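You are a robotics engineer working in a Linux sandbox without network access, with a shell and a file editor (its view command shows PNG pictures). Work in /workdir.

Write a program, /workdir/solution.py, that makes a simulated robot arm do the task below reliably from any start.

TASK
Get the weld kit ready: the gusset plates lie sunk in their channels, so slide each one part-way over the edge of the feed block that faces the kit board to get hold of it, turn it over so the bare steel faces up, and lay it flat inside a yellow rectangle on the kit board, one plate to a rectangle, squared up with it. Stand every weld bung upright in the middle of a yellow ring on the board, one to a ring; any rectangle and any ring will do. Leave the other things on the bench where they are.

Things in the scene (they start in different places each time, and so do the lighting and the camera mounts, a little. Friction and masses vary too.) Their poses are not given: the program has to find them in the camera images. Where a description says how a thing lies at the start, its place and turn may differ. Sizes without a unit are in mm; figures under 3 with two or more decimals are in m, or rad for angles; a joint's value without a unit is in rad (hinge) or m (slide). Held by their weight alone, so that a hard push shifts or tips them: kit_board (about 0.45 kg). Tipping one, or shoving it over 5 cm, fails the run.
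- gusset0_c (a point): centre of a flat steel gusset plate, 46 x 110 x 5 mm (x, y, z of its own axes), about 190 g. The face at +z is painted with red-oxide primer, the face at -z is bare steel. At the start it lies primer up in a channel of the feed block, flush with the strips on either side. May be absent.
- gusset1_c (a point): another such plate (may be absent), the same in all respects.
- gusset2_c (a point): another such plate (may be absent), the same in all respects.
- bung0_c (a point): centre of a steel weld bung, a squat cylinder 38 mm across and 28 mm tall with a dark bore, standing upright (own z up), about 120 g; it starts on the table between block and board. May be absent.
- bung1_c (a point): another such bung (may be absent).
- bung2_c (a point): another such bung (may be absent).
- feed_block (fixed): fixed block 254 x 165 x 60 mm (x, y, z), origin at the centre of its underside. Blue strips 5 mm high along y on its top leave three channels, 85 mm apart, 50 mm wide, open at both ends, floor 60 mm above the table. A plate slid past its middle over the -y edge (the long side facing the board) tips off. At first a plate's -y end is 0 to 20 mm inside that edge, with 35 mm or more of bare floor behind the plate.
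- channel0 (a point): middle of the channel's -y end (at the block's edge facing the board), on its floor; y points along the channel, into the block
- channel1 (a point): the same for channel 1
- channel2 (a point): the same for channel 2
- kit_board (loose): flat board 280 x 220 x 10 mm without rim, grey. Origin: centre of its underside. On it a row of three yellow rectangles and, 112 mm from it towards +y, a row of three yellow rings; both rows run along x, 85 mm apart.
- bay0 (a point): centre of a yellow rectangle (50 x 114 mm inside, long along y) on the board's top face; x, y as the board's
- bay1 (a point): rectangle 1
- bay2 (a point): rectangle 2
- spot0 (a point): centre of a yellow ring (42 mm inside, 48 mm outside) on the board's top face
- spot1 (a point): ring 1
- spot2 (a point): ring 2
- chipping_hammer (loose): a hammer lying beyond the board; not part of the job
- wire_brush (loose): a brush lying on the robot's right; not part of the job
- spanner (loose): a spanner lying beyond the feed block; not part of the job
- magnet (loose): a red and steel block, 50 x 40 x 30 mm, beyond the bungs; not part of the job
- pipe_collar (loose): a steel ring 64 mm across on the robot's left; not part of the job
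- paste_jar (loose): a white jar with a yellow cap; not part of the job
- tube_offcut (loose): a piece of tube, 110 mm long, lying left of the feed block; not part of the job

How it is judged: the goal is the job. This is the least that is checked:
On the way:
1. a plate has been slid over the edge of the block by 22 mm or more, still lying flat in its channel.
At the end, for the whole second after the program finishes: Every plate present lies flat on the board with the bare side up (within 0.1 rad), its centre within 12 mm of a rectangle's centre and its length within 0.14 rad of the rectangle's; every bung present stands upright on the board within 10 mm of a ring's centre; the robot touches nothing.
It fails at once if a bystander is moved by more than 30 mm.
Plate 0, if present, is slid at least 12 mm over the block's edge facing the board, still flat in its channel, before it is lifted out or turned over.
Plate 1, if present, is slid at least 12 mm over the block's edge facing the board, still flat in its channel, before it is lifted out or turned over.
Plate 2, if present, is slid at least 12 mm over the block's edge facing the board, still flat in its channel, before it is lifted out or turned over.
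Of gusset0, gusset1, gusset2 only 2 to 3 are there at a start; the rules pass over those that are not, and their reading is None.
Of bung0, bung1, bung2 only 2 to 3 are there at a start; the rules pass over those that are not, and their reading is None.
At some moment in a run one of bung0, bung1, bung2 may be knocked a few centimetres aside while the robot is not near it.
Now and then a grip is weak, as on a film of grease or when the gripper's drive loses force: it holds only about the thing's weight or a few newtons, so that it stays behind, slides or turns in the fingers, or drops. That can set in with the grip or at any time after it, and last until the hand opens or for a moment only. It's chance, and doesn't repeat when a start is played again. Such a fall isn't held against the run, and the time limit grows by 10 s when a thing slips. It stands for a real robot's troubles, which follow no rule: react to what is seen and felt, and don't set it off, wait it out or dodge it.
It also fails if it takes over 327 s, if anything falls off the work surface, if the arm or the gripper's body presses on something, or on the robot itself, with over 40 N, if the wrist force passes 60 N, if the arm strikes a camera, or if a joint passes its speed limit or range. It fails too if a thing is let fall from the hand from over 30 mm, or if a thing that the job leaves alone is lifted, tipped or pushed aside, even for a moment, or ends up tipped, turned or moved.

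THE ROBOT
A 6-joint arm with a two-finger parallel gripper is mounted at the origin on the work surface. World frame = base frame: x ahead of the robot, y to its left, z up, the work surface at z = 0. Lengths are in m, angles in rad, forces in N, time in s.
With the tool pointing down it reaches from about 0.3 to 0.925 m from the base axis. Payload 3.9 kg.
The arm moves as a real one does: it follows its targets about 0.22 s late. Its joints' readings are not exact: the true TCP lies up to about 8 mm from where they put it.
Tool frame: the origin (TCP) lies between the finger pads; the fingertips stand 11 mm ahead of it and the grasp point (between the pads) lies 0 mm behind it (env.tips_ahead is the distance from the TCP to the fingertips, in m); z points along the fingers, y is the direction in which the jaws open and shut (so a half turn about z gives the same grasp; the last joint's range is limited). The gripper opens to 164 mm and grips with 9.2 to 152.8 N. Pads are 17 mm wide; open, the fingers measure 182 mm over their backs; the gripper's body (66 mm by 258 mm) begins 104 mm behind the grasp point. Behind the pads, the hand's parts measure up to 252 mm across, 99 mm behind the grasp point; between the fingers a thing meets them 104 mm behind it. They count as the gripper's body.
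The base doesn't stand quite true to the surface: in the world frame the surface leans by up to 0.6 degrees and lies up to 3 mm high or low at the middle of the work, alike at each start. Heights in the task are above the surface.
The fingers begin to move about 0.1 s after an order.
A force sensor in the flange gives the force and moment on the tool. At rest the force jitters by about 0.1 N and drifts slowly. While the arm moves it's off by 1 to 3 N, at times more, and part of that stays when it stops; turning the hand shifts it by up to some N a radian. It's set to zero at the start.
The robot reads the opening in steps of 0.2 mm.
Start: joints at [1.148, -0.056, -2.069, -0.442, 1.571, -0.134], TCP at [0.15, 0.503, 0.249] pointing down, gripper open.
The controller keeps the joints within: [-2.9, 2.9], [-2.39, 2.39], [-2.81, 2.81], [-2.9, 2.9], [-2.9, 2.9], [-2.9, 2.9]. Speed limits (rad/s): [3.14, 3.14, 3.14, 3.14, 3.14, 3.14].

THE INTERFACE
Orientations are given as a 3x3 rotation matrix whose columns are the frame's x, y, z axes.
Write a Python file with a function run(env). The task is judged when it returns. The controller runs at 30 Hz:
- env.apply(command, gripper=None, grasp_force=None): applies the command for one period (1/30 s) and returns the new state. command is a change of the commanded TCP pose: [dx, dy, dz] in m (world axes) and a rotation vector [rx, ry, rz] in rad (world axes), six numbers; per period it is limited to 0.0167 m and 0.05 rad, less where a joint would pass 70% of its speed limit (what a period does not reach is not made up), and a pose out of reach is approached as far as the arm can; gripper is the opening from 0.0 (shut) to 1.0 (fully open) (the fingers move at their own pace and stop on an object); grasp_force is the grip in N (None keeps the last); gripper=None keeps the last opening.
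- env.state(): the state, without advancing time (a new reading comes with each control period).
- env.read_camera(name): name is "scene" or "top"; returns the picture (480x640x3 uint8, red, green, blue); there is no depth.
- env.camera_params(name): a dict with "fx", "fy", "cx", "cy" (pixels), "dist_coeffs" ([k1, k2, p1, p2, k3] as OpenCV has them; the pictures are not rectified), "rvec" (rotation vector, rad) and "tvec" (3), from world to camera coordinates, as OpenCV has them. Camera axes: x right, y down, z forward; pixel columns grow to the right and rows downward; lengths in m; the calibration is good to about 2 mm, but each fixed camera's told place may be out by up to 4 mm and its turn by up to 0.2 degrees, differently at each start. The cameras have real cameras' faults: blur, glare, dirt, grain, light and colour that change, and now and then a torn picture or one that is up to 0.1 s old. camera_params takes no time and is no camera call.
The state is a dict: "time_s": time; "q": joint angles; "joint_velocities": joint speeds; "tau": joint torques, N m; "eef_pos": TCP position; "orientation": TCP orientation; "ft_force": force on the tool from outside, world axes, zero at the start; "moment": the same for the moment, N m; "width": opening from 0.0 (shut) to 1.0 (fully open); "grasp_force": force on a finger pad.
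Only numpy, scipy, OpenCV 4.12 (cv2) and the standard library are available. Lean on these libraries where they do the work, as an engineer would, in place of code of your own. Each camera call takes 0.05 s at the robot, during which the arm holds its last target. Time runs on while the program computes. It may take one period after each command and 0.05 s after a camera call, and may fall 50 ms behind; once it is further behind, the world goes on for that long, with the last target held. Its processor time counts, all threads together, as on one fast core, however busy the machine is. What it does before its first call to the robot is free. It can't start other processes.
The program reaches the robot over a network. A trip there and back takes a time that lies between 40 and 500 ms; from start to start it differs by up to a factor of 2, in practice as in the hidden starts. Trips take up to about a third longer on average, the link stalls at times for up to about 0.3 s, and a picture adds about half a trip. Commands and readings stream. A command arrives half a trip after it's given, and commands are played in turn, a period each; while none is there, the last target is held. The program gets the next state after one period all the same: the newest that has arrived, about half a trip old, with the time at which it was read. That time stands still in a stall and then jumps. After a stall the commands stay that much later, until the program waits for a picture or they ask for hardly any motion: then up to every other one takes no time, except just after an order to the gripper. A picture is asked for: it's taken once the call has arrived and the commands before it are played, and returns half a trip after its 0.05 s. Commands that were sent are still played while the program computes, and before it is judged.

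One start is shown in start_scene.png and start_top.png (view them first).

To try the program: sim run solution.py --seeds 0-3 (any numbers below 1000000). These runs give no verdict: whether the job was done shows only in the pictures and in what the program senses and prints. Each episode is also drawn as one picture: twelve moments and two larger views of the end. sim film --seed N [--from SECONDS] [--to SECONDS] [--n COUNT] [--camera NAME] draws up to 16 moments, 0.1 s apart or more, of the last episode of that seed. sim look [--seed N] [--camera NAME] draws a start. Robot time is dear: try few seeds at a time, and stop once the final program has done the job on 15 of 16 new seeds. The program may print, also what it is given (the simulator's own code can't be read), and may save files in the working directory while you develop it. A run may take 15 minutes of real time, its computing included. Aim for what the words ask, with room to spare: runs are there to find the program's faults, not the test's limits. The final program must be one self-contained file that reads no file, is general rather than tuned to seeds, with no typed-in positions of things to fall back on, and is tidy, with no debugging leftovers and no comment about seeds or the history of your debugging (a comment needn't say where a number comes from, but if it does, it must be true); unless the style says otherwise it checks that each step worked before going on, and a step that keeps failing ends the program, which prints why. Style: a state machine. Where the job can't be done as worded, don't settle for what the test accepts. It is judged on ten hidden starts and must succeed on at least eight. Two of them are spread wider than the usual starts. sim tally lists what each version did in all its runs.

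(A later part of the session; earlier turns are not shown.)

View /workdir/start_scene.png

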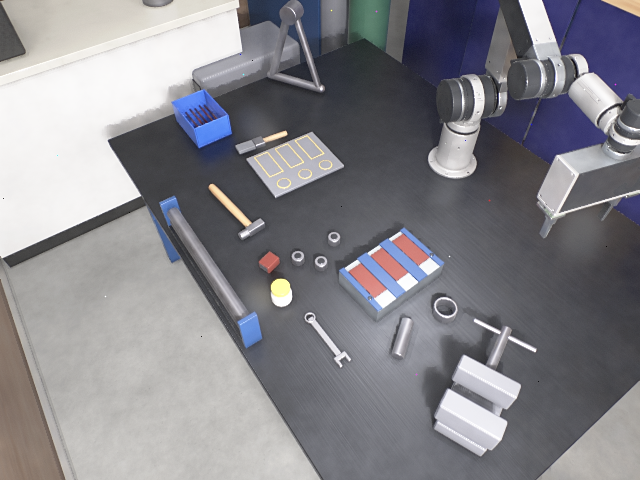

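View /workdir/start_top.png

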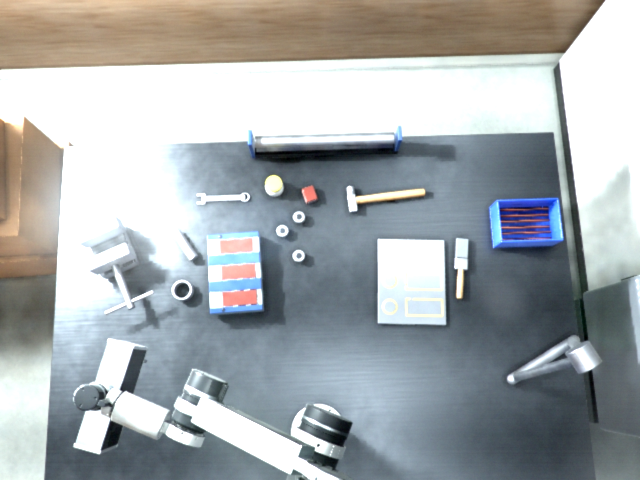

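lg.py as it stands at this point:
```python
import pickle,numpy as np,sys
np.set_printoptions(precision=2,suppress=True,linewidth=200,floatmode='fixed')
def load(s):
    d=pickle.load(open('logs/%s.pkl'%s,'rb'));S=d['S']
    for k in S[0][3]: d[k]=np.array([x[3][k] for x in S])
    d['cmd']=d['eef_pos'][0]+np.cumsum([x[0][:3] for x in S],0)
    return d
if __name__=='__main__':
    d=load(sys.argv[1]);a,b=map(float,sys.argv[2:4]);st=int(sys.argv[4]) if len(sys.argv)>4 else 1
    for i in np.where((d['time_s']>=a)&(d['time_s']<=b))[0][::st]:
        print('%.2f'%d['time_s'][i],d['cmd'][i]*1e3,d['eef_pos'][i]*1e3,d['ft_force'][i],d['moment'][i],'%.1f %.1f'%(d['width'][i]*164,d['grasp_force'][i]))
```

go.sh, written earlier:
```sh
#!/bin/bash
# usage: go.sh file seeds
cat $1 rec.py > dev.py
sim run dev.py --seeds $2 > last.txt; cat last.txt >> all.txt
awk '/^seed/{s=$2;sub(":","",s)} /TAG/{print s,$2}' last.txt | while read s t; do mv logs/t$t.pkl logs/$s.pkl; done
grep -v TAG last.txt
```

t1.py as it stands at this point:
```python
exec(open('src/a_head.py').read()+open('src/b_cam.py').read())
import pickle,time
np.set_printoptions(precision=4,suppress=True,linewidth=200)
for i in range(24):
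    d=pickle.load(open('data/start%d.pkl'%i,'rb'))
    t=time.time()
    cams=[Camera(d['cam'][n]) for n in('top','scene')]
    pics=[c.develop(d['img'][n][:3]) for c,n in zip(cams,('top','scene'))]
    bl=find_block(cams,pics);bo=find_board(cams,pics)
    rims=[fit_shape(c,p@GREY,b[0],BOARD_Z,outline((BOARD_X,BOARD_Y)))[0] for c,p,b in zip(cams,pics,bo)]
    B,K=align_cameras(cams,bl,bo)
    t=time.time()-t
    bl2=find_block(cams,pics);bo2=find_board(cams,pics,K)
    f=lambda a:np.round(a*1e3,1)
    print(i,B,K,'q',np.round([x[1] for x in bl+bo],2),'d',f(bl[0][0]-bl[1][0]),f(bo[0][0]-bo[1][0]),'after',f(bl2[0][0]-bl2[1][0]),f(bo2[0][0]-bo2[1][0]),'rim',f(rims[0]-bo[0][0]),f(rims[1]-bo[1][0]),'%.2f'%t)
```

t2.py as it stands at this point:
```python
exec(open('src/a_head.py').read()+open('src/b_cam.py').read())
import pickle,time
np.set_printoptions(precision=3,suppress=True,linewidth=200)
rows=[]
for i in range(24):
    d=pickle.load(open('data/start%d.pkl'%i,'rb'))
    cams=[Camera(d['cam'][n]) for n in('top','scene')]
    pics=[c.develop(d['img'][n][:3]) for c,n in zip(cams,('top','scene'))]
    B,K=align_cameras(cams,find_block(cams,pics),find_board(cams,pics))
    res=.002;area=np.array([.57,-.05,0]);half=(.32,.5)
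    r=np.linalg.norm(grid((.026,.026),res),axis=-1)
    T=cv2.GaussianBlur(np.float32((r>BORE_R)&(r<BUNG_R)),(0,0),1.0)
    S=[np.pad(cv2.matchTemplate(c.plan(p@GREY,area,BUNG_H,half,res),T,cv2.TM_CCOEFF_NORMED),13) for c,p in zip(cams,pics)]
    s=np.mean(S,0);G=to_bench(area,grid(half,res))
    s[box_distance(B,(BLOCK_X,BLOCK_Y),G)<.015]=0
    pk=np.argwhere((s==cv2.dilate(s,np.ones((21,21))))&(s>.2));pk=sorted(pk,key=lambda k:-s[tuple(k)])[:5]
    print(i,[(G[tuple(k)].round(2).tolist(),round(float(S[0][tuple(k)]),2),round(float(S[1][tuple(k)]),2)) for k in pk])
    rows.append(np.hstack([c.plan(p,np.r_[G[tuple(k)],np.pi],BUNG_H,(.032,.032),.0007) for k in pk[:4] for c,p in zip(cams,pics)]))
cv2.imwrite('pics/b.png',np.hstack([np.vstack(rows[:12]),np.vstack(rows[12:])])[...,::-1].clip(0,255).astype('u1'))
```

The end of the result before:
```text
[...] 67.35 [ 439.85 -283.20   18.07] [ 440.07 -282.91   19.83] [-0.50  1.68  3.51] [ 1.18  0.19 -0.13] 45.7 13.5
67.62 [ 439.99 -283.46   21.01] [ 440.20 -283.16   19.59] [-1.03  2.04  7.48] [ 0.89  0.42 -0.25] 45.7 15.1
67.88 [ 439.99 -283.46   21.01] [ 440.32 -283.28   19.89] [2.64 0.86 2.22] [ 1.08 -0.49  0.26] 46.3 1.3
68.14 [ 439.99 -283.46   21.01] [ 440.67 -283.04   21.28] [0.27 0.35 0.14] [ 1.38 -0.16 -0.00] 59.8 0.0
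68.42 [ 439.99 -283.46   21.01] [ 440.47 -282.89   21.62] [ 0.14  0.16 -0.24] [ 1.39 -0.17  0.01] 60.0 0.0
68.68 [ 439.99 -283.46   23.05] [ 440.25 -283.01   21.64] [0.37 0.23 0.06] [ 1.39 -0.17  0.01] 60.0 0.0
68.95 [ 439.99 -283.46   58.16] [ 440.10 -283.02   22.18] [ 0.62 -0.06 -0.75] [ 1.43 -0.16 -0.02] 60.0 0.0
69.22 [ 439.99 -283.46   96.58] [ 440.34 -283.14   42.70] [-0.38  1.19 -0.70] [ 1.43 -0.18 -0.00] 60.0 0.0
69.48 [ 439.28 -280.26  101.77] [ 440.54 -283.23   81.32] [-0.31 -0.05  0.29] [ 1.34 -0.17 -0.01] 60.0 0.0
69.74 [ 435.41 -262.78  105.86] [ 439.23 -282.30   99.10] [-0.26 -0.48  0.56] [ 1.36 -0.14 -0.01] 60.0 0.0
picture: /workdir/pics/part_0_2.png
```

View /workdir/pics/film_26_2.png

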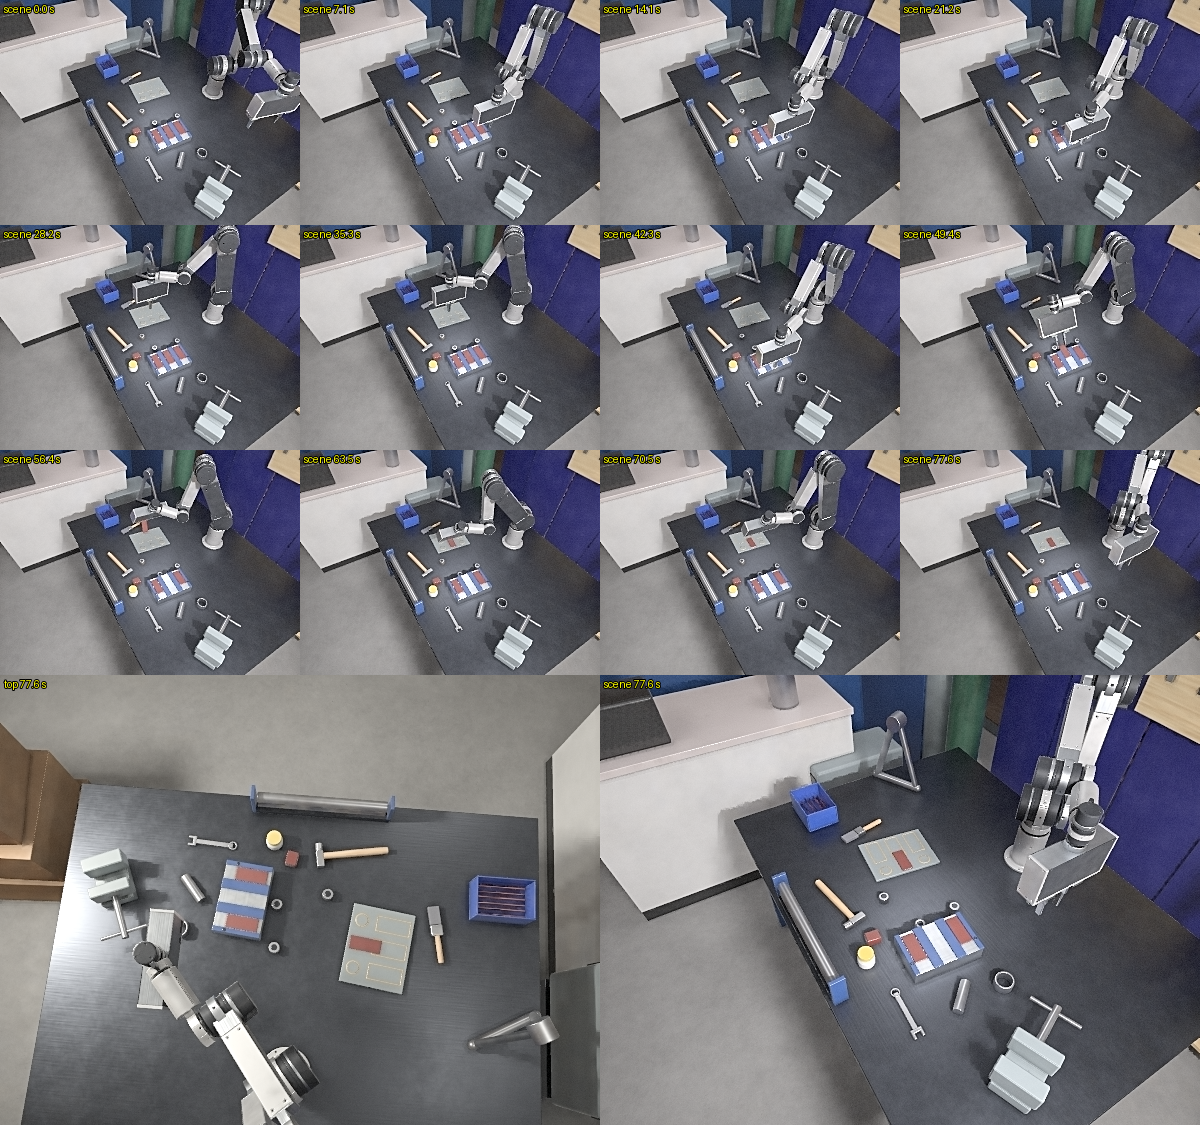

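```bash
cd /workdir; cat > kin.py <<'E'
from lg import *
from scipy.spatial.transform import Rotation as Ro
from scipy.optimize import least_squares
np.set_printoptions(precision=4)
d=load(2);Q=d['q'][::10];P=d['eef_pos'][::10];O=d['orientation'][::10]
def rot(ax,a): return Ro.from_rotvec(np.outer(a,ax)).as_matrix()
X,Y,Z=np.eye(3)
for s5 in(1,-1):
 for s6 in (1,-1):
  R1=rot(Z,Q[:,0]);R2=R1@rot(Y,Q[:,1]);R3=R2@rot(Y,-Q[:,2]);R4=R3@rot(Y,Q[:,3]);R5=R4@rot(Z,s5*(Q[:,4]-np.pi/2));R6=R5@rot(X,s6*Q[:,5])
  T=R6.transpose(0,2,1)@O
  if T.std(0).max()<.01:
    print(s5,s6,T.mean(0),T.std(0).max())
    A=np.stack([R1@Z,R2@Z,R3@Z,R1@Y,R4@Z,R5@X],-1).reshape(-1,6)
    x=np.linalg.lstsq(A,P.ravel(),rcond=None)[0];print(x,np.abs(A@x-P.ravel()).max())
E
python3 kin.py
```

View /workdir/pics/part_0_2.png

```text
1 1 [[ 0.0000 -0.0000  1.0000]
 [ 0.0000 -1.0000 -0.0000]
 [ 1.0000  0.0000 -0.0000]] 2.614544277948563e-16
[0.2735 0.4230 0.3556 0.0702 0.2226 0.2943] 8.881784197001252e-16
```

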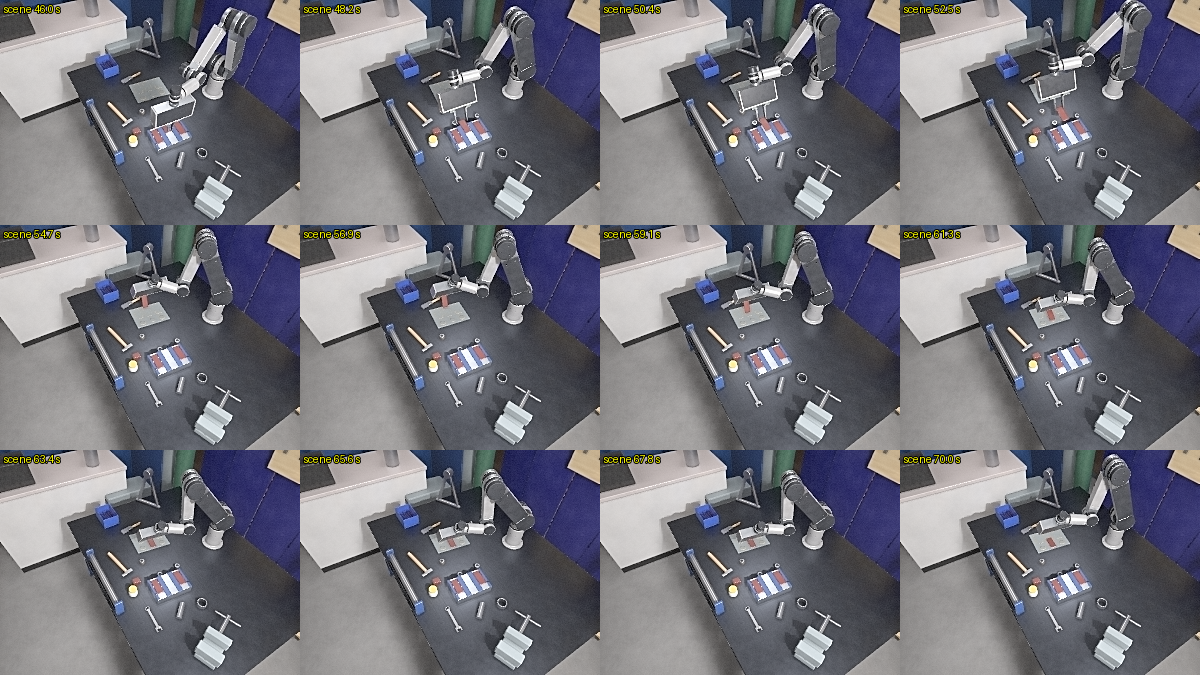

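```bash
cd /workdir; cat > ik.py <<'E'
import numpy as np, itertools
from scipy.spatial.transform import Rotation
exec(open('src/d_arm.py').read().split('class Arm')[0])
def ik(p,R):
    R=R.as_matrix();t=R[:,2];w=p-.2943*t
    q1=np.arctan2(w[1],w[0])-np.arcsin(.0702/np.hypot(*w[:2]))
    er=np.array([np.cos(q1),np.sin(q1),0]);n=np.array([-er[1],er[0],0])
    a=np.cross(t,n);a/=np.linalg.norm(a)
    j=w-.2226*a-.0702*n; r,h=j@er,j[2]-.2735
    c=(r*r+h*h-.423**2-.3556**2)/(2*.423*.3556);e=np.arccos(np.clip(c,-1,1))
    q2=np.arctan2(r,h)-np.arctan2(.3556*np.sin(e),.423+.3556*np.cos(e))
    q4=np.arctan2(a@er,a[2])%(2*np.pi)-q2-e
    q5=np.pi/2+np.arcsin(t@n)
    q6=np.arctan2(np.cross(a,R[:,0])@t,a@R[:,0])
    return np.array([q1,q2,-e,q4,q5,q6,r,j[2]])
if __name__=='__main__':
  np.set_printoptions(precision=2,suppress=True,linewidth=200)
  print(ik(np.array([0.4252,-0.3936,0.1213]),hand(-.133,-.6)))
  def rng(nm,xs,ys,z,yaws,l):
    Q=np.array([ik(np.array([x,y,z]),hand(a,np.radians(l))) for x,y,a in itertools.product(xs,ys,yaws)]);print(nm,l,Q.min(0),Q.max(0))
  for l in (55,62,68): rng('pick',(.36,.5,.74),(-.03,.1,.24),.06,(-.2,0,.2),l)
  for xs in((.33,),(.37,),(.42,),(.5,.72)):
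    print(xs)
    for l in (0,30,40,50):
      rng('  hi',xs,(-.48,-.3,-.18),.10,(-.17,0,.17),-l);rng('  lo',xs,(-.40,-.25,-.1),.02,(-.17,0,.17),-l)
E
python3 ik.py
python3 - <<'E'
exec(open('src/a_head.py').read()+open('src/b_cam.py').read())
import pickle
for i in (0,2,3,4):
    d=pickle.load(open('data/start%d.pkl'%i,'rb'))
    cams=[Camera(d['cam'][n]) for n in('top','scene')]
    pics=[c.develop(d['img'][n][:3]) for c,n in zip(cams,('top','scene'))]
    B,K=align_cameras(cams,find_block(cams,pics),find_board(cams,pics))
    zs=np.arange(.03,.11,.002)
    print('jar',zs[np.argmax([np.prod([c.plan(p@np.float32([0,1,-1]),np.array([.78,.11,0]),z,(.12,.12),.002)>80 for c,p in zip(cams,pics)],0).sum() for z in zs])])
E
```

```text
[-0.61  0.51 -2.41 -1.65  1.05 -2.13  0.29  0.3 ]
pick 55 [-0.88  0.16 -2.98 -2.76  2.09 -2.73  0.08  0.2 ] [-0.08  1.37 -1.11  0.23  2.53 -1.39  0.66  0.4 ]
pick 62 [-0.91  0.2  -2.98 -2.67  2.11 -2.81  0.08  0.17] [-0.11  1.4  -0.94  0.45  2.65 -1.41  0.69  0.38]
pick 68 [-0.94  0.25 -2.97 -2.43  2.13 -2.89  0.09  0.14] [-0.12  1.31 -0.75  0.68  2.76 -1.42  0.72  0.37]
(0.33,)
  hi 0 [-1.09 -0.11 -2.68 -1.01  1.57 -2.83  0.15  0.39] [-0.69  0.33 -2.15 -0.91  1.57 -2.09  0.36  0.39]
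  lo 0 [-1.02  0.37 -2.88 -1.68  1.57 -2.76  0.11  0.31] [-0.5   0.45 -2.39 -1.27  1.57 -1.9   0.29  0.31]
  hi -30 [-0.99  0.17 -3.   -2.42  1.05 -2.78  0.08  0.25] [-0.3   0.73 -2.44 -1.49  1.37 -1.72  0.28  0.34]
  lo -30 [-0.87  0.58 -3.01 -2.95  1.05 -2.67  0.08  0.18] [-0.07  1.34 -2.56 -1.8   1.32 -1.46  0.22  0.29]
  hi -40 [-0.95  0.29 -3.04 -3.04  0.87 -2.78  0.08  0.19] [-0.18  1.27 -2.46 -1.54  1.28 -1.58  0.26  0.32]
  lo -40 [-0.81  0.56 -2.97 -3.19  0.87 -2.67  0.08  0.12] [ 0.06  1.53 -2.54 -1.62  1.21 -1.29  0.21  0.28]
  hi -50 [-0.9   0.36 -2.99 -3.25  0.7  -2.81  0.07  0.13] [-0.08  1.52 -2.42 -1.48  1.2  -1.43  0.26  0.31]
  lo -50 [-0.75  0.53 -2.93 -3.28  0.7  -2.69  0.09  0.06] [ 0.17  1.67 -2.43 -1.34  1.09 -1.11  0.21  0.28]
(0.37,)
  hi 0 [-1.03 -0.01 -2.6  -1.02  1.57 -2.77  0.18  0.39] [-0.62  0.37 -2.08 -0.88  1.57 -2.03  0.38  0.39]
  lo 0 [-0.95  0.36 -2.77 -1.55  1.57 -2.69  0.15  0.31] [-0.45  0.48 -2.31 -1.22  1.57 -1.85  0.32  0.31]
  hi -30 [-0.92  0.2  -2.86 -2.18  1.05 -2.71  0.12  0.25] [-0.27  0.66 -2.36 -1.39  1.34 -1.68  0.3   0.34]
  lo -30 [-0.8   0.51 -2.87 -2.61  1.05 -2.61  0.12  0.18] [-0.06  1.08 -2.48 -1.62  1.28 -1.45  0.25  0.29]
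  hi -40 [-0.87  0.29 -2.89 -2.62  0.87 -2.72  0.12  0.19] [-0.16  0.95 -2.38 -1.41  1.24 -1.56  0.29  0.33]
  lo -40 [-0.74  0.53 -2.85 -2.88  0.87 -2.6   0.12  0.12] [ 0.05  1.32 -2.47 -1.48  1.17 -1.3   0.24  0.28]
  hi -50 [-0.83  0.36 -2.87 -2.94  0.7  -2.75  0.11  0.13] [-0.07  1.22 -2.36 -1.35  1.14 -1.41  0.29  0.32]
  lo -50 [-0.68  0.53 -2.82 -3.03  0.7  -2.63  0.12  0.06] [ 0.15  1.49 -2.38 -1.25  1.04 -1.13  0.24  0.28]
(0.42,)
  hi 0 [-0.96  0.09 -2.49 -1.01  1.57 -2.7   0.23  0.39] [-0.56  0.42 -1.99 -0.84  1.57 -1.96  0.41  0.39]
  lo 0 [-0.88  0.38 -2.63 -1.44  1.57 -2.62  0.2   0.31] [-0.4   0.52 -2.21 -1.16  1.57 -1.8   0.35  0.31]
  hi -30 [-0.84  0.25 -2.72 -1.97  1.05 -2.64  0.17  0.26] [-0.24  0.66 -2.25 -1.28  1.3  -1.65  0.34  0.35]
  lo -30 [-0.72  0.5  -2.73 -2.31  1.05 -2.53  0.17  0.18] [-0.06  0.92 -2.37 -1.46  1.25 -1.44  0.29  0.29]
  hi -40 [-0.79  0.32 -2.74 -2.34  0.87 -2.65  0.17  0.2 ] [-0.14  0.84 -2.28 -1.29  1.19 -1.53  0.33  0.33]
  lo -40 [-0.66  0.53 -2.71 -2.56  0.87 -2.53  0.17  0.13] [ 0.04  1.13 -2.37 -1.34  1.12 -1.3   0.28  0.28]
  hi -50 [-0.75  0.39 -2.74 -2.64  0.7  -2.68  0.16  0.14] [-0.06  1.06 -2.26 -1.23  1.09 -1.4   0.33  0.32]
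  lo -50 [-0.6   0.55 -2.69 -2.75  0.7  -2.56  0.17  0.07] [ 0.13  1.32 -2.31 -1.15  0.99 -1.15  0.28  0.28]
(0.5, 0.72)
  hi 0 [-0.87  0.24 -2.29 -0.96  1.57 -2.61  0.3   0.39] [-0.34  0.86 -1.17 -0.45  1.57 -1.74  0.64  0.39]
  lo 0 [-0.78  0.44 -2.41 -1.28  1.57 -2.53  0.28  0.31] [-0.23  0.88 -1.39 -0.7   1.57 -1.64  0.6   0.31]
  hi -30 [-0.74  0.35 -2.49 -1.72  1.05 -2.54  0.25  0.26] [-0.14  0.88 -1.4  -0.75  1.26 -1.54  0.6   0.36]
  lo -30 [-0.62  0.54 -2.5  -1.96  1.05 -2.44  0.25  0.19] [-0.03  0.97 -1.53 -0.82  1.21 -1.41  0.56  0.29]
  hi -40 [-0.69  0.4  -2.52 -2.01  0.87 -2.56  0.25  0.21] [-0.08  0.96 -1.44 -0.72  1.14 -1.46  0.59  0.34]
  lo -40 [-0.56  0.58 -2.5  -2.22  0.87 -2.44  0.25  0.14] [ 0.04  1.06 -1.53 -0.74  1.07 -1.31  0.56  0.28]
  hi -50 [-0.64  0.46 -2.52 -2.29  0.7  -2.59  0.24  0.14] [-0.03  1.08 -1.45 -0.65  1.02 -1.37  0.58  0.32]
  lo -50 [-0.51  0.61 -2.47 -2.45  0.7  -2.47  0.25  0.08] [ 0.11  1.21 -1.52 -0.61  0.93 -1.17  0.56  0.28]
jar 0.05000000000000002
jar 0.05200000000000002
jar 0.05400000000000002
jar 0.034
```

```bash
cd /workdir; cat > e2.py <<'E'
def run(env):
    N=('top','scene')
    cams=[Camera(env.camera_params(n)) for n in N]
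    look=lambda:[c.develop([env.read_camera(n) for _ in range(3)]) for c,n in zip(cams,N)]
    pics=look()
    B,K=align_cameras(cams,find_block(cams,pics),find_board(cams,pics))
    a=Arm(env); a.grip(0,9.2)
    P=lambda x,y,z,F=None:np.r_[to_bench(B if F is None else F,(x,y)),z]
    ey=np.r_[turn(B[2])[:,1],0]
    a.move(P(-.158,0,.12),hand(B[2])); a.move(P(-.158,0,.058));a.wait(.7)
    a.grip(.09,9.2);a.wait(1.5);print(a.state['time_s'],to_local(B,a.state['eef_pos'][:2])[0]+.009+.127+a.state['width']*.082);a.grip(0,9.2);a.wait(.5)
    a.move(P(-.158,0,.10)); a.move(P(-.0425,-.113,.10),hand(B[2]-np.pi/2));a.move(P(-.0425,-.113,.058));a.wait(.7)
    a.grip(.09,9.2);a.wait(1.5);print(a.state['time_s'],to_local(B,a.state['eef_pos'][:2])[1]+.009+.0825+a.state['width']*.082);a.grip(0,9.2);a.wait(.5)
    off=turn(B[2])@[-.00105,-.0064]; B[:2]+=off;K[:2]+=off;zb=.0059;zf=.0543;z=zf+.012
    a.move(P(-.0425,-.113,.10)); a.move(P(0,.070,.10),hand(B[2]));a.wait(.8);a.pos=a.state['eef_pos'].copy()
    a.move(P(0,.070,z),speed=.05);a.wait(.3); a.move(P(0,-.0825-.040+.110+.0085,z),speed=.07);a.wait(.6)
    a.move(a.pos+ey*.004);a.move(a.pos+UP*.04);a.grip(.07,40)
    yg=-.0825-.040+.022
    al=1.08;be=.85
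    a.move(P(0,yg-.02,.11),hand(B[2],al))
    g=P(0,yg,zf+.0025)-hand(B[2],al).apply([0,0,.002])
    a.move(g,speed=.08);a.wait(.6);a.grip(0,50);a.wait(1.2)
    a.move(a.pos+UP*.015,speed=.1);a.wait(.8);a.move(a.pos+UP*.08,speed=.1)
    L=.088
    T=lambda y,z,be:P(0,BAY_Y-.055+y,z+zb,K)-hand(K[2],-be).apply([0,0,.002])
    a.move(T(0,.14,be),hand(K[2],-be));a.move(T(0,.112,be));a.grip(0,10);a.wait(1);look()
    a.move(T(.055,.083,.8),hand(K[2],-.8),speed=.08);a.move(T(L,.060,.7),hand(K[2],-.7),speed=.06);a.move(T(L,.015,.5),hand(K[2],-.5),speed=.06)
    a.touch(-UP,.02,thr=4);a.wait(.4)
    a.grip(.06,10);a.wait(1);a.move(a.pos+UP*.08);a.move([.3,.35,.25],hand(0));a.wait(1);look()
E
cat src/a_head.py src/b_cam.py src/d_arm.py e2.py > x.py; ./go.sh x.py 2; python3 lg.py 2 5.7 7 2; python3 lg.py 2 20 42 10
cat > t3.py <<'E'
exec(open('src/a_head.py').read()+open('src/b_cam.py').read())
from lg import *
d=load(sys.argv[1]);N=('top','scene')
cams=[Camera(d['cam'][n]) for n in N]
g=lambda I:[c.develop([x[3] for x in I if x[0]==n]) for c,n in zip(cams,N)]
pics=g(d['I'][:6]);B,K=align_cameras(cams,find_block(cams,pics),find_board(cams,pics))
pics=g(d['I'][-6:])
cv2.imwrite('pics/b.png',np.hstack([c.plan(p,K,.015,(.16,.13),.0005) for c,p in zip(cams,pics)])[...,::-1].clip(0,255).astype('u1'))
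E
python3 t3.py 2
```

View /workdir/pics/b.png

```text
seed 2: ran (51.84 s, 0.35 s of it while the program computed)
  peaks (forces smoothed over 0.04 s; joint_speed as a share of its limit): {'wrist_N': 28.01, 'joint_speed': 0.32}
  printed:
    7.2083 -0.0007349477712533109
    13.6917 -0.004969878033025274
    touch 41.375 [ 0.4389 -0.2931  0.0195] [ 0.4388 -0.293   0.0184]
seed 2 drawn, picture: /workdir/pics/film_27_2.png
1 run
5.72 [409.03 213.50  58.00] [409.30 213.95  58.93] [-0.22 -0.21  0.68] [ 0.01  0.01 -0.01] 0.5 0.0
5.79 [409.03 213.50  58.00] [409.28 213.94  58.82] [-0.22 -0.01  0.50] [-0.00  0.01  0.00] 0.5 0.0
5.86 [409.03 213.50  58.00] [409.26 213.93  58.76] [-0.34 -0.44  0.91] [ 0.00  0.00 -0.02] 0.5 0.0
5.92 [409.03 213.50  58.00] [409.25 213.92  58.71] [-0.84 -0.30  1.16] [ 0.01 -0.00 -0.01] 0.5 0.0
5.99 [409.03 213.50  58.00] [409.24 213.91  58.68] [-0.36 -0.06  1.08] [ 0.02 -0.01 -0.02] 1.5 0.0
6.06 [409.03 213.50  58.00] [409.23 213.91  58.66] [-0.29 -0.38  1.03] [ 0.01 -0.01 -0.01] 8.6 0.0
6.12 [409.03 213.50  58.00] [409.22 213.90  58.64] [-0.04 -0.01  0.80] [-0.00 -0.00 -0.01] 17.7 0.0
6.19 [409.03 213.50  58.00] [409.22 213.90  58.63] [-0.41  0.15  1.06] [ 0.01 -0.00  0.00] 27.6 0.0
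6.26 [409.03 213.50  58.00] [409.21 213.90  58.62] [ 0.21 -0.19  1.00] [ 0.02 -0.00  0.00] 37.5 0.0
6.32 [409.03 213.50  58.00] [408.62 214.04  58.35] [-18.26  -4.30  19.77] [-0.93  4.28 -0.16] 43.5 9.5
6.38 [409.03 213.50  58.00] [408.08 214.19  58.09] [-18.98  -2.92  18.97] [-0.69  4.40 -0.14] 44.6 9.8
6.44 [409.03 213.50  58.00] [408.05 214.20  58.07] [-18.74  -2.58  19.31] [-0.66  4.36 -0.13] 44.6 9.8
6.53 [409.03 213.50  58.00] [408.04 214.20  58.07] [-18.79  -2.79  19.09] [-0.65  4.36 -0.14] 44.6 9.8
6.59 [409.03 213.50  58.00] [408.04 214.20  58.07] [-18.76  -2.48  19.31] [-0.66  4.35 -0.12] 44.6 9.8
6.66 [409.03 213.50  58.00] [408.05 214.20  58.07] [-18.71  -2.82  19.36] [-0.66  4.37 -0.13] 44.6 9.8
6.72 [409.03 213.50  58.00] [408.04 214.20  58.07] [-18.52  -2.60  19.22] [-0.65  4.37 -0.13] 44.6 9.8
6.77 [409.03 213.50  58.00] [408.04 214.20  58.07] [-18.55  -2.64  18.89] [-0.66  4.36 -0.14] 44.6 9.8
6.86 [409.03 213.50  58.00] [408.05 214.20  58.07] [-18.71  -2.56  19.24] [-0.67  4.35 -0.13] 44.6 9.8
6.92 [409.03 213.50  58.00] [408.04 214.20  58.07] [-18.43  -2.35  19.31] [-0.65  4.35 -0.13] 44.6 9.8
6.97 [409.03 213.50  58.00] [408.04 214.20  58.07] [-18.74  -2.78  19.21] [-0.66  4.35 -0.13] 44.6 9.8
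20.02 [569.65 243.91  65.67] [571.06 259.62  65.78] [ 0.03 -0.02 -0.19] [ 0.03  0.03 -0.01] 0.5 0.0
20.36 [567.47 221.87  65.67] [569.96 246.15  66.04] [-0.15 -0.25 -0.70] [ 0.02  0.03 -0.00] 0.5 0.0
20.69 [565.36 200.63  65.67] [567.97 225.14  66.25] [ 1.02  0.81 -1.55] [ 0.09  0.03 -0.02] 0.5 0.1
21.02 [564.12 188.17  65.67] [565.93 204.29  66.30] [0.80 2.03 0.44] [0.05 0.02 0.02] 0.5 0.1
21.36 [564.04 187.35  65.67] [564.56 190.64  66.32] [0.00 0.23 0.51] [ 0.06  0.02 -0.01] 0.5 0.1
21.67 [564.04 187.35  65.67] [564.25 188.01  66.31] [0.02 0.34 1.01] [ 0.10  0.01 -0.00] 0.5 0.2
22.02 [564.43 191.33  72.69] [564.21 187.80  66.29] [ 0.24 -0.22  0.53] [ 0.10  0.00 -0.01] 0.5 0.1
22.36 [564.43 191.33 105.16] [564.00 190.75  71.68] [ 0.34 -0.16 -1.20] [ 0.02  0.02 -0.01] 0.5 0.0
22.69 [563.75 184.46 105.88] [565.05 191.76 100.52] [ 0.66 -0.20  0.46] [-0.00  0.00 -0.01] 1.5 0.0
23.02 [561.44 161.20 106.60] [564.21 186.46 106.17] [-0.25  0.44  0.74] [-0.04  0.03  0.02] 47.4 0.0
23.35 [558.32 129.74 107.57] [562.01 166.11 106.20] [0.69 0.81 0.85] [-0.49  0.06  0.02] 69.9 0.0
23.68 [555.24  98.70 108.53] [559.18 136.26 107.62] [ 0.98 -0.35  0.85] [-1.13  0.10  0.00] 70.1 0.0
24.02 [553.06  76.75 109.21] [554.46 104.99 107.68] [-0.85 -0.81 -0.73] [-1.73  0.13  0.02] 70.1 0.0
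24.36 [552.57  71.87 108.08] [552.75  81.22 108.95] [-0.40 -1.13 -1.01] [-2.07  0.20  0.00] 70.1 0.0
24.68 [553.18  77.97  90.50] [552.60  72.94 109.16] [ 0.38 -1.01 -0.37] [-2.09  0.20 -0.01] 70.1 0.0
25.02 [553.98  86.07  67.19] [553.74  76.33  95.19] [ 0.13  0.02 -1.30] [-2.08  0.21 -0.00] 70.1 0.0
25.36 [554.33  89.56  57.11] [553.94  84.15  73.90] [-0.99 -0.97 -0.77] [-2.11  0.22  0.02] 70.1 0.0
25.68 [554.33  89.56  57.11] [554.37  88.83  60.84] [-0.08 -0.77 -0.57] [-2.15  0.21  0.00] 70.1 0.0
26.02 [554.33  89.56  57.11] [554.55  89.86  57.96] [ 0.82 -0.61  0.08] [-2.11  0.21  0.01] 70.1 0.0
26.36 [554.33  89.56  57.11] [554.53  89.93  57.76] [ 0.81 -0.80  0.05] [-2.12  0.20 -0.01] 52.7 0.0
26.69 [554.33  89.56  57.11] [554.53  89.95  57.77] [ 0.44 -0.99  0.35] [-2.05  0.21  0.06] 45.4 49.9
27.02 [554.33  89.56  57.11] [554.53  89.95  57.75] [ 0.39 -1.53  0.69] [-1.92  0.19  0.03] 45.4 49.9
27.36 [554.33  89.56  68.22] [554.54  89.95  57.75] [ 0.53 -1.21  0.54] [-1.92  0.17  0.01] 45.4 49.9
27.68 [554.33  89.56  72.11] [553.49  90.42  64.72] [ 0.68  0.20 -2.32] [-2.50  0.26  0.04] 45.4 49.9
28.02 [554.33  89.56  72.11] [554.35  90.03  72.17] [ 0.34 -0.24 -2.20] [-2.51  0.25 -0.01] 45.4 49.9
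28.34 [554.33  89.56  73.69] [554.46  89.97  72.65] [ 0.40 -0.44 -2.16] [-2.51  0.26  0.01] 45.4 49.9
28.68 [554.33  89.56  95.87] [554.45  89.98  73.16] [ 1.10 -0.87 -2.12] [-2.57  0.26  0.02] 45.4 49.9
29.02 [554.33  89.56 128.35] [554.55  89.93  88.35] [-0.25 -0.97 -3.26] [-2.54  0.26 -0.02] 45.4 49.9
29.35 [554.33  89.56 150.54] [554.74  89.85 117.59] [ 0.03 -0.32 -1.34] [-2.52  0.26  0.01] 45.4 49.9
29.69 [552.44  82.58 152.03] [554.68  89.87 144.78] [ 0.17 -0.27 -1.58] [-2.46  0.25  0.02] 45.4 49.9
30.02 [543.97  51.34 151.66] [553.58  87.00 152.23] [-0.44 -1.27 -2.69] [-2.49  0.23 -0.00] 45.4 49.9
30.36 [530.23   0.65 151.07] [547.28  63.33 152.42] [ 0.48 -0.72 -1.66] [-2.33  0.22  0.02] 45.4 49.9
30.63 [512.89 -63.31 150.32] [537.70  28.28 151.85] [-0.54 -0.71 -2.01] [-2.07  0.22  0.02] 45.4 49.9
31.01 [ 493.62 -134.38  149.48] [521.96 -30.91 151.27] [-0.41 -1.76 -0.84] [-1.63  0.19  0.02] 45.4 49.9
31.34 [ 474.11 -206.37  148.63] [509.05 -77.77 150.07] [ 0.47 -1.93 -1.38] [-1.04  0.11 -0.01] 45.4 49.9
31.69 [ 456.01 -273.12  147.85] [ 489.18 -151.79  148.59] [-0.46 -0.40 -2.22] [-0.27  0.03  0.01] 45.4 49.9
32.02 [ 441.02 -328.44  147.20] [ 471.06 -221.49  148.41] [-0.78  1.17 -0.59] [ 0.53 -0.06 -0.00] 45.4 49.9
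32.35 [ 430.79 -366.16  146.75] [ 454.22 -286.35  147.86] [ 0.92  2.38 -0.23] [ 1.25 -0.13 -0.01] 45.4 49.9
32.69 [ 427.01 -380.11  146.59] [ 440.70 -338.42  147.84] [ 0.24 -0.24 -1.73] [ 1.77 -0.19 -0.00] 45.4 49.9
33.02 [ 427.01 -380.11  122.38] [ 431.09 -369.96  147.70] [-0.06  0.38 -1.29] [ 2.06 -0.25  0.01] 45.4 49.9
33.36 [ 427.01 -380.11  118.59] [ 427.62 -378.92  142.06] [ 0.23  0.50 -1.09] [ 2.08 -0.26  0.00] 45.4 49.9
33.67 [ 427.01 -380.11  118.59] [ 427.20 -379.60  122.33] [ 0.06 -0.72 -2.10] [ 2.24 -0.28 -0.01] 45.9 10.0
34.02 [ 427.01 -380.11  118.59] [ 427.23 -379.73  119.49] [ 0.36 -0.48 -1.16] [ 2.17 -0.26 -0.03] 45.9 10.0
36.14 [ 427.58 -375.85  116.33] [ 427.19 -379.71  119.20] [ 0.65 -0.20 -1.65] [ 2.16 -0.25 -0.02] 45.9 10.0
36.48 [ 430.19 -356.37  105.98] [ 427.60 -376.95  117.36] [-0.64 -1.13 -0.97] [ 2.12 -0.27 -0.01] 45.9 10.0
36.82 [ 433.10 -334.61   94.42] [ 430.01 -359.23  108.21] [ 0.82  0.35 -1.21] [ 2.11 -0.27 -0.01] 45.9 10.0
37.14 [ 434.31 -325.56   89.59] [ 432.89 -338.18   97.14] [ 1.11  0.51 -1.89] [ 2.11 -0.26  0.00] 45.9 10.0
37.48 [ 435.55 -316.27   83.07] [ 434.50 -326.51   91.34] [0.78 1.00 3.76] [ 1.14 -0.17  0.03] 45.9 10.0
37.81 [ 437.59 -301.08   72.40] [ 435.43 -317.86   84.93] [0.62 1.08 2.07] [ 1.38 -0.13 -0.00] 45.9 10.0
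38.14 [ 438.66 -293.10   66.80] [ 436.50 -309.48   78.98] [-0.05 -0.28 -0.00] [ 1.42 -0.14 -0.03] 45.9 10.0
38.48 [ 438.65 -293.16   57.46] [ 438.26 -297.10   70.43] [ 0.09 -0.30 -0.45] [ 1.44 -0.15 -0.03] 45.9 10.0
38.82 [ 438.63 -293.30   38.55] [ 439.11 -292.37   65.26] [0.07 1.79 0.69] [ 1.42 -0.17 -0.00] 45.9 10.0
39.14 [ 438.61 -293.41   23.74] [ 438.62 -292.62   51.47] [0.26 1.04 0.70] [ 1.32 -0.15  0.00] 45.9 10.0
39.48 [ 438.61 -293.42   22.03] [ 438.65 -293.01   32.84] [-0.03  0.23  0.48] [ 1.20 -0.12 -0.01] 45.9 10.0
39.81 [ 438.61 -293.42   22.03] [ 438.71 -293.07   23.70] [-0.50  0.92  0.81] [ 1.11 -0.12 -0.02] 45.9 10.0
40.15 [ 438.61 -293.42   21.69] [ 438.79 -293.01   22.70] [-0.54  0.25  0.18] [ 1.10 -0.07 -0.05] 45.9 10.0
40.48 [ 438.61 -293.42   20.47] [ 438.69 -292.94   22.18] [0.05 0.05 0.27] [ 1.05 -0.20  0.07] 45.9 10.0
40.82 [ 438.61 -293.42   19.26] [ 438.72 -292.95   21.09] [-1.10  0.90  0.17] [ 1.13 -0.10 -0.02] 45.9 10.0
41.13 [ 438.61 -293.42   18.23] [ 438.77 -293.04   20.06] [-0.20  0.74  0.35] [ 1.12 -0.12 -0.02] 45.9 10.0
41.48 [ 438.70 -293.53   20.77] [ 438.96 -293.26   19.39] [-1.00  1.90  6.17] [ 0.70  0.49 -0.21] 45.9 12.4
41.82 [ 438.70 -293.53   20.77] [ 438.99 -293.19   20.08] [-0.37 -0.31 -1.35] [ 1.18 -0.11 -0.02] 45.9 10.0
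```

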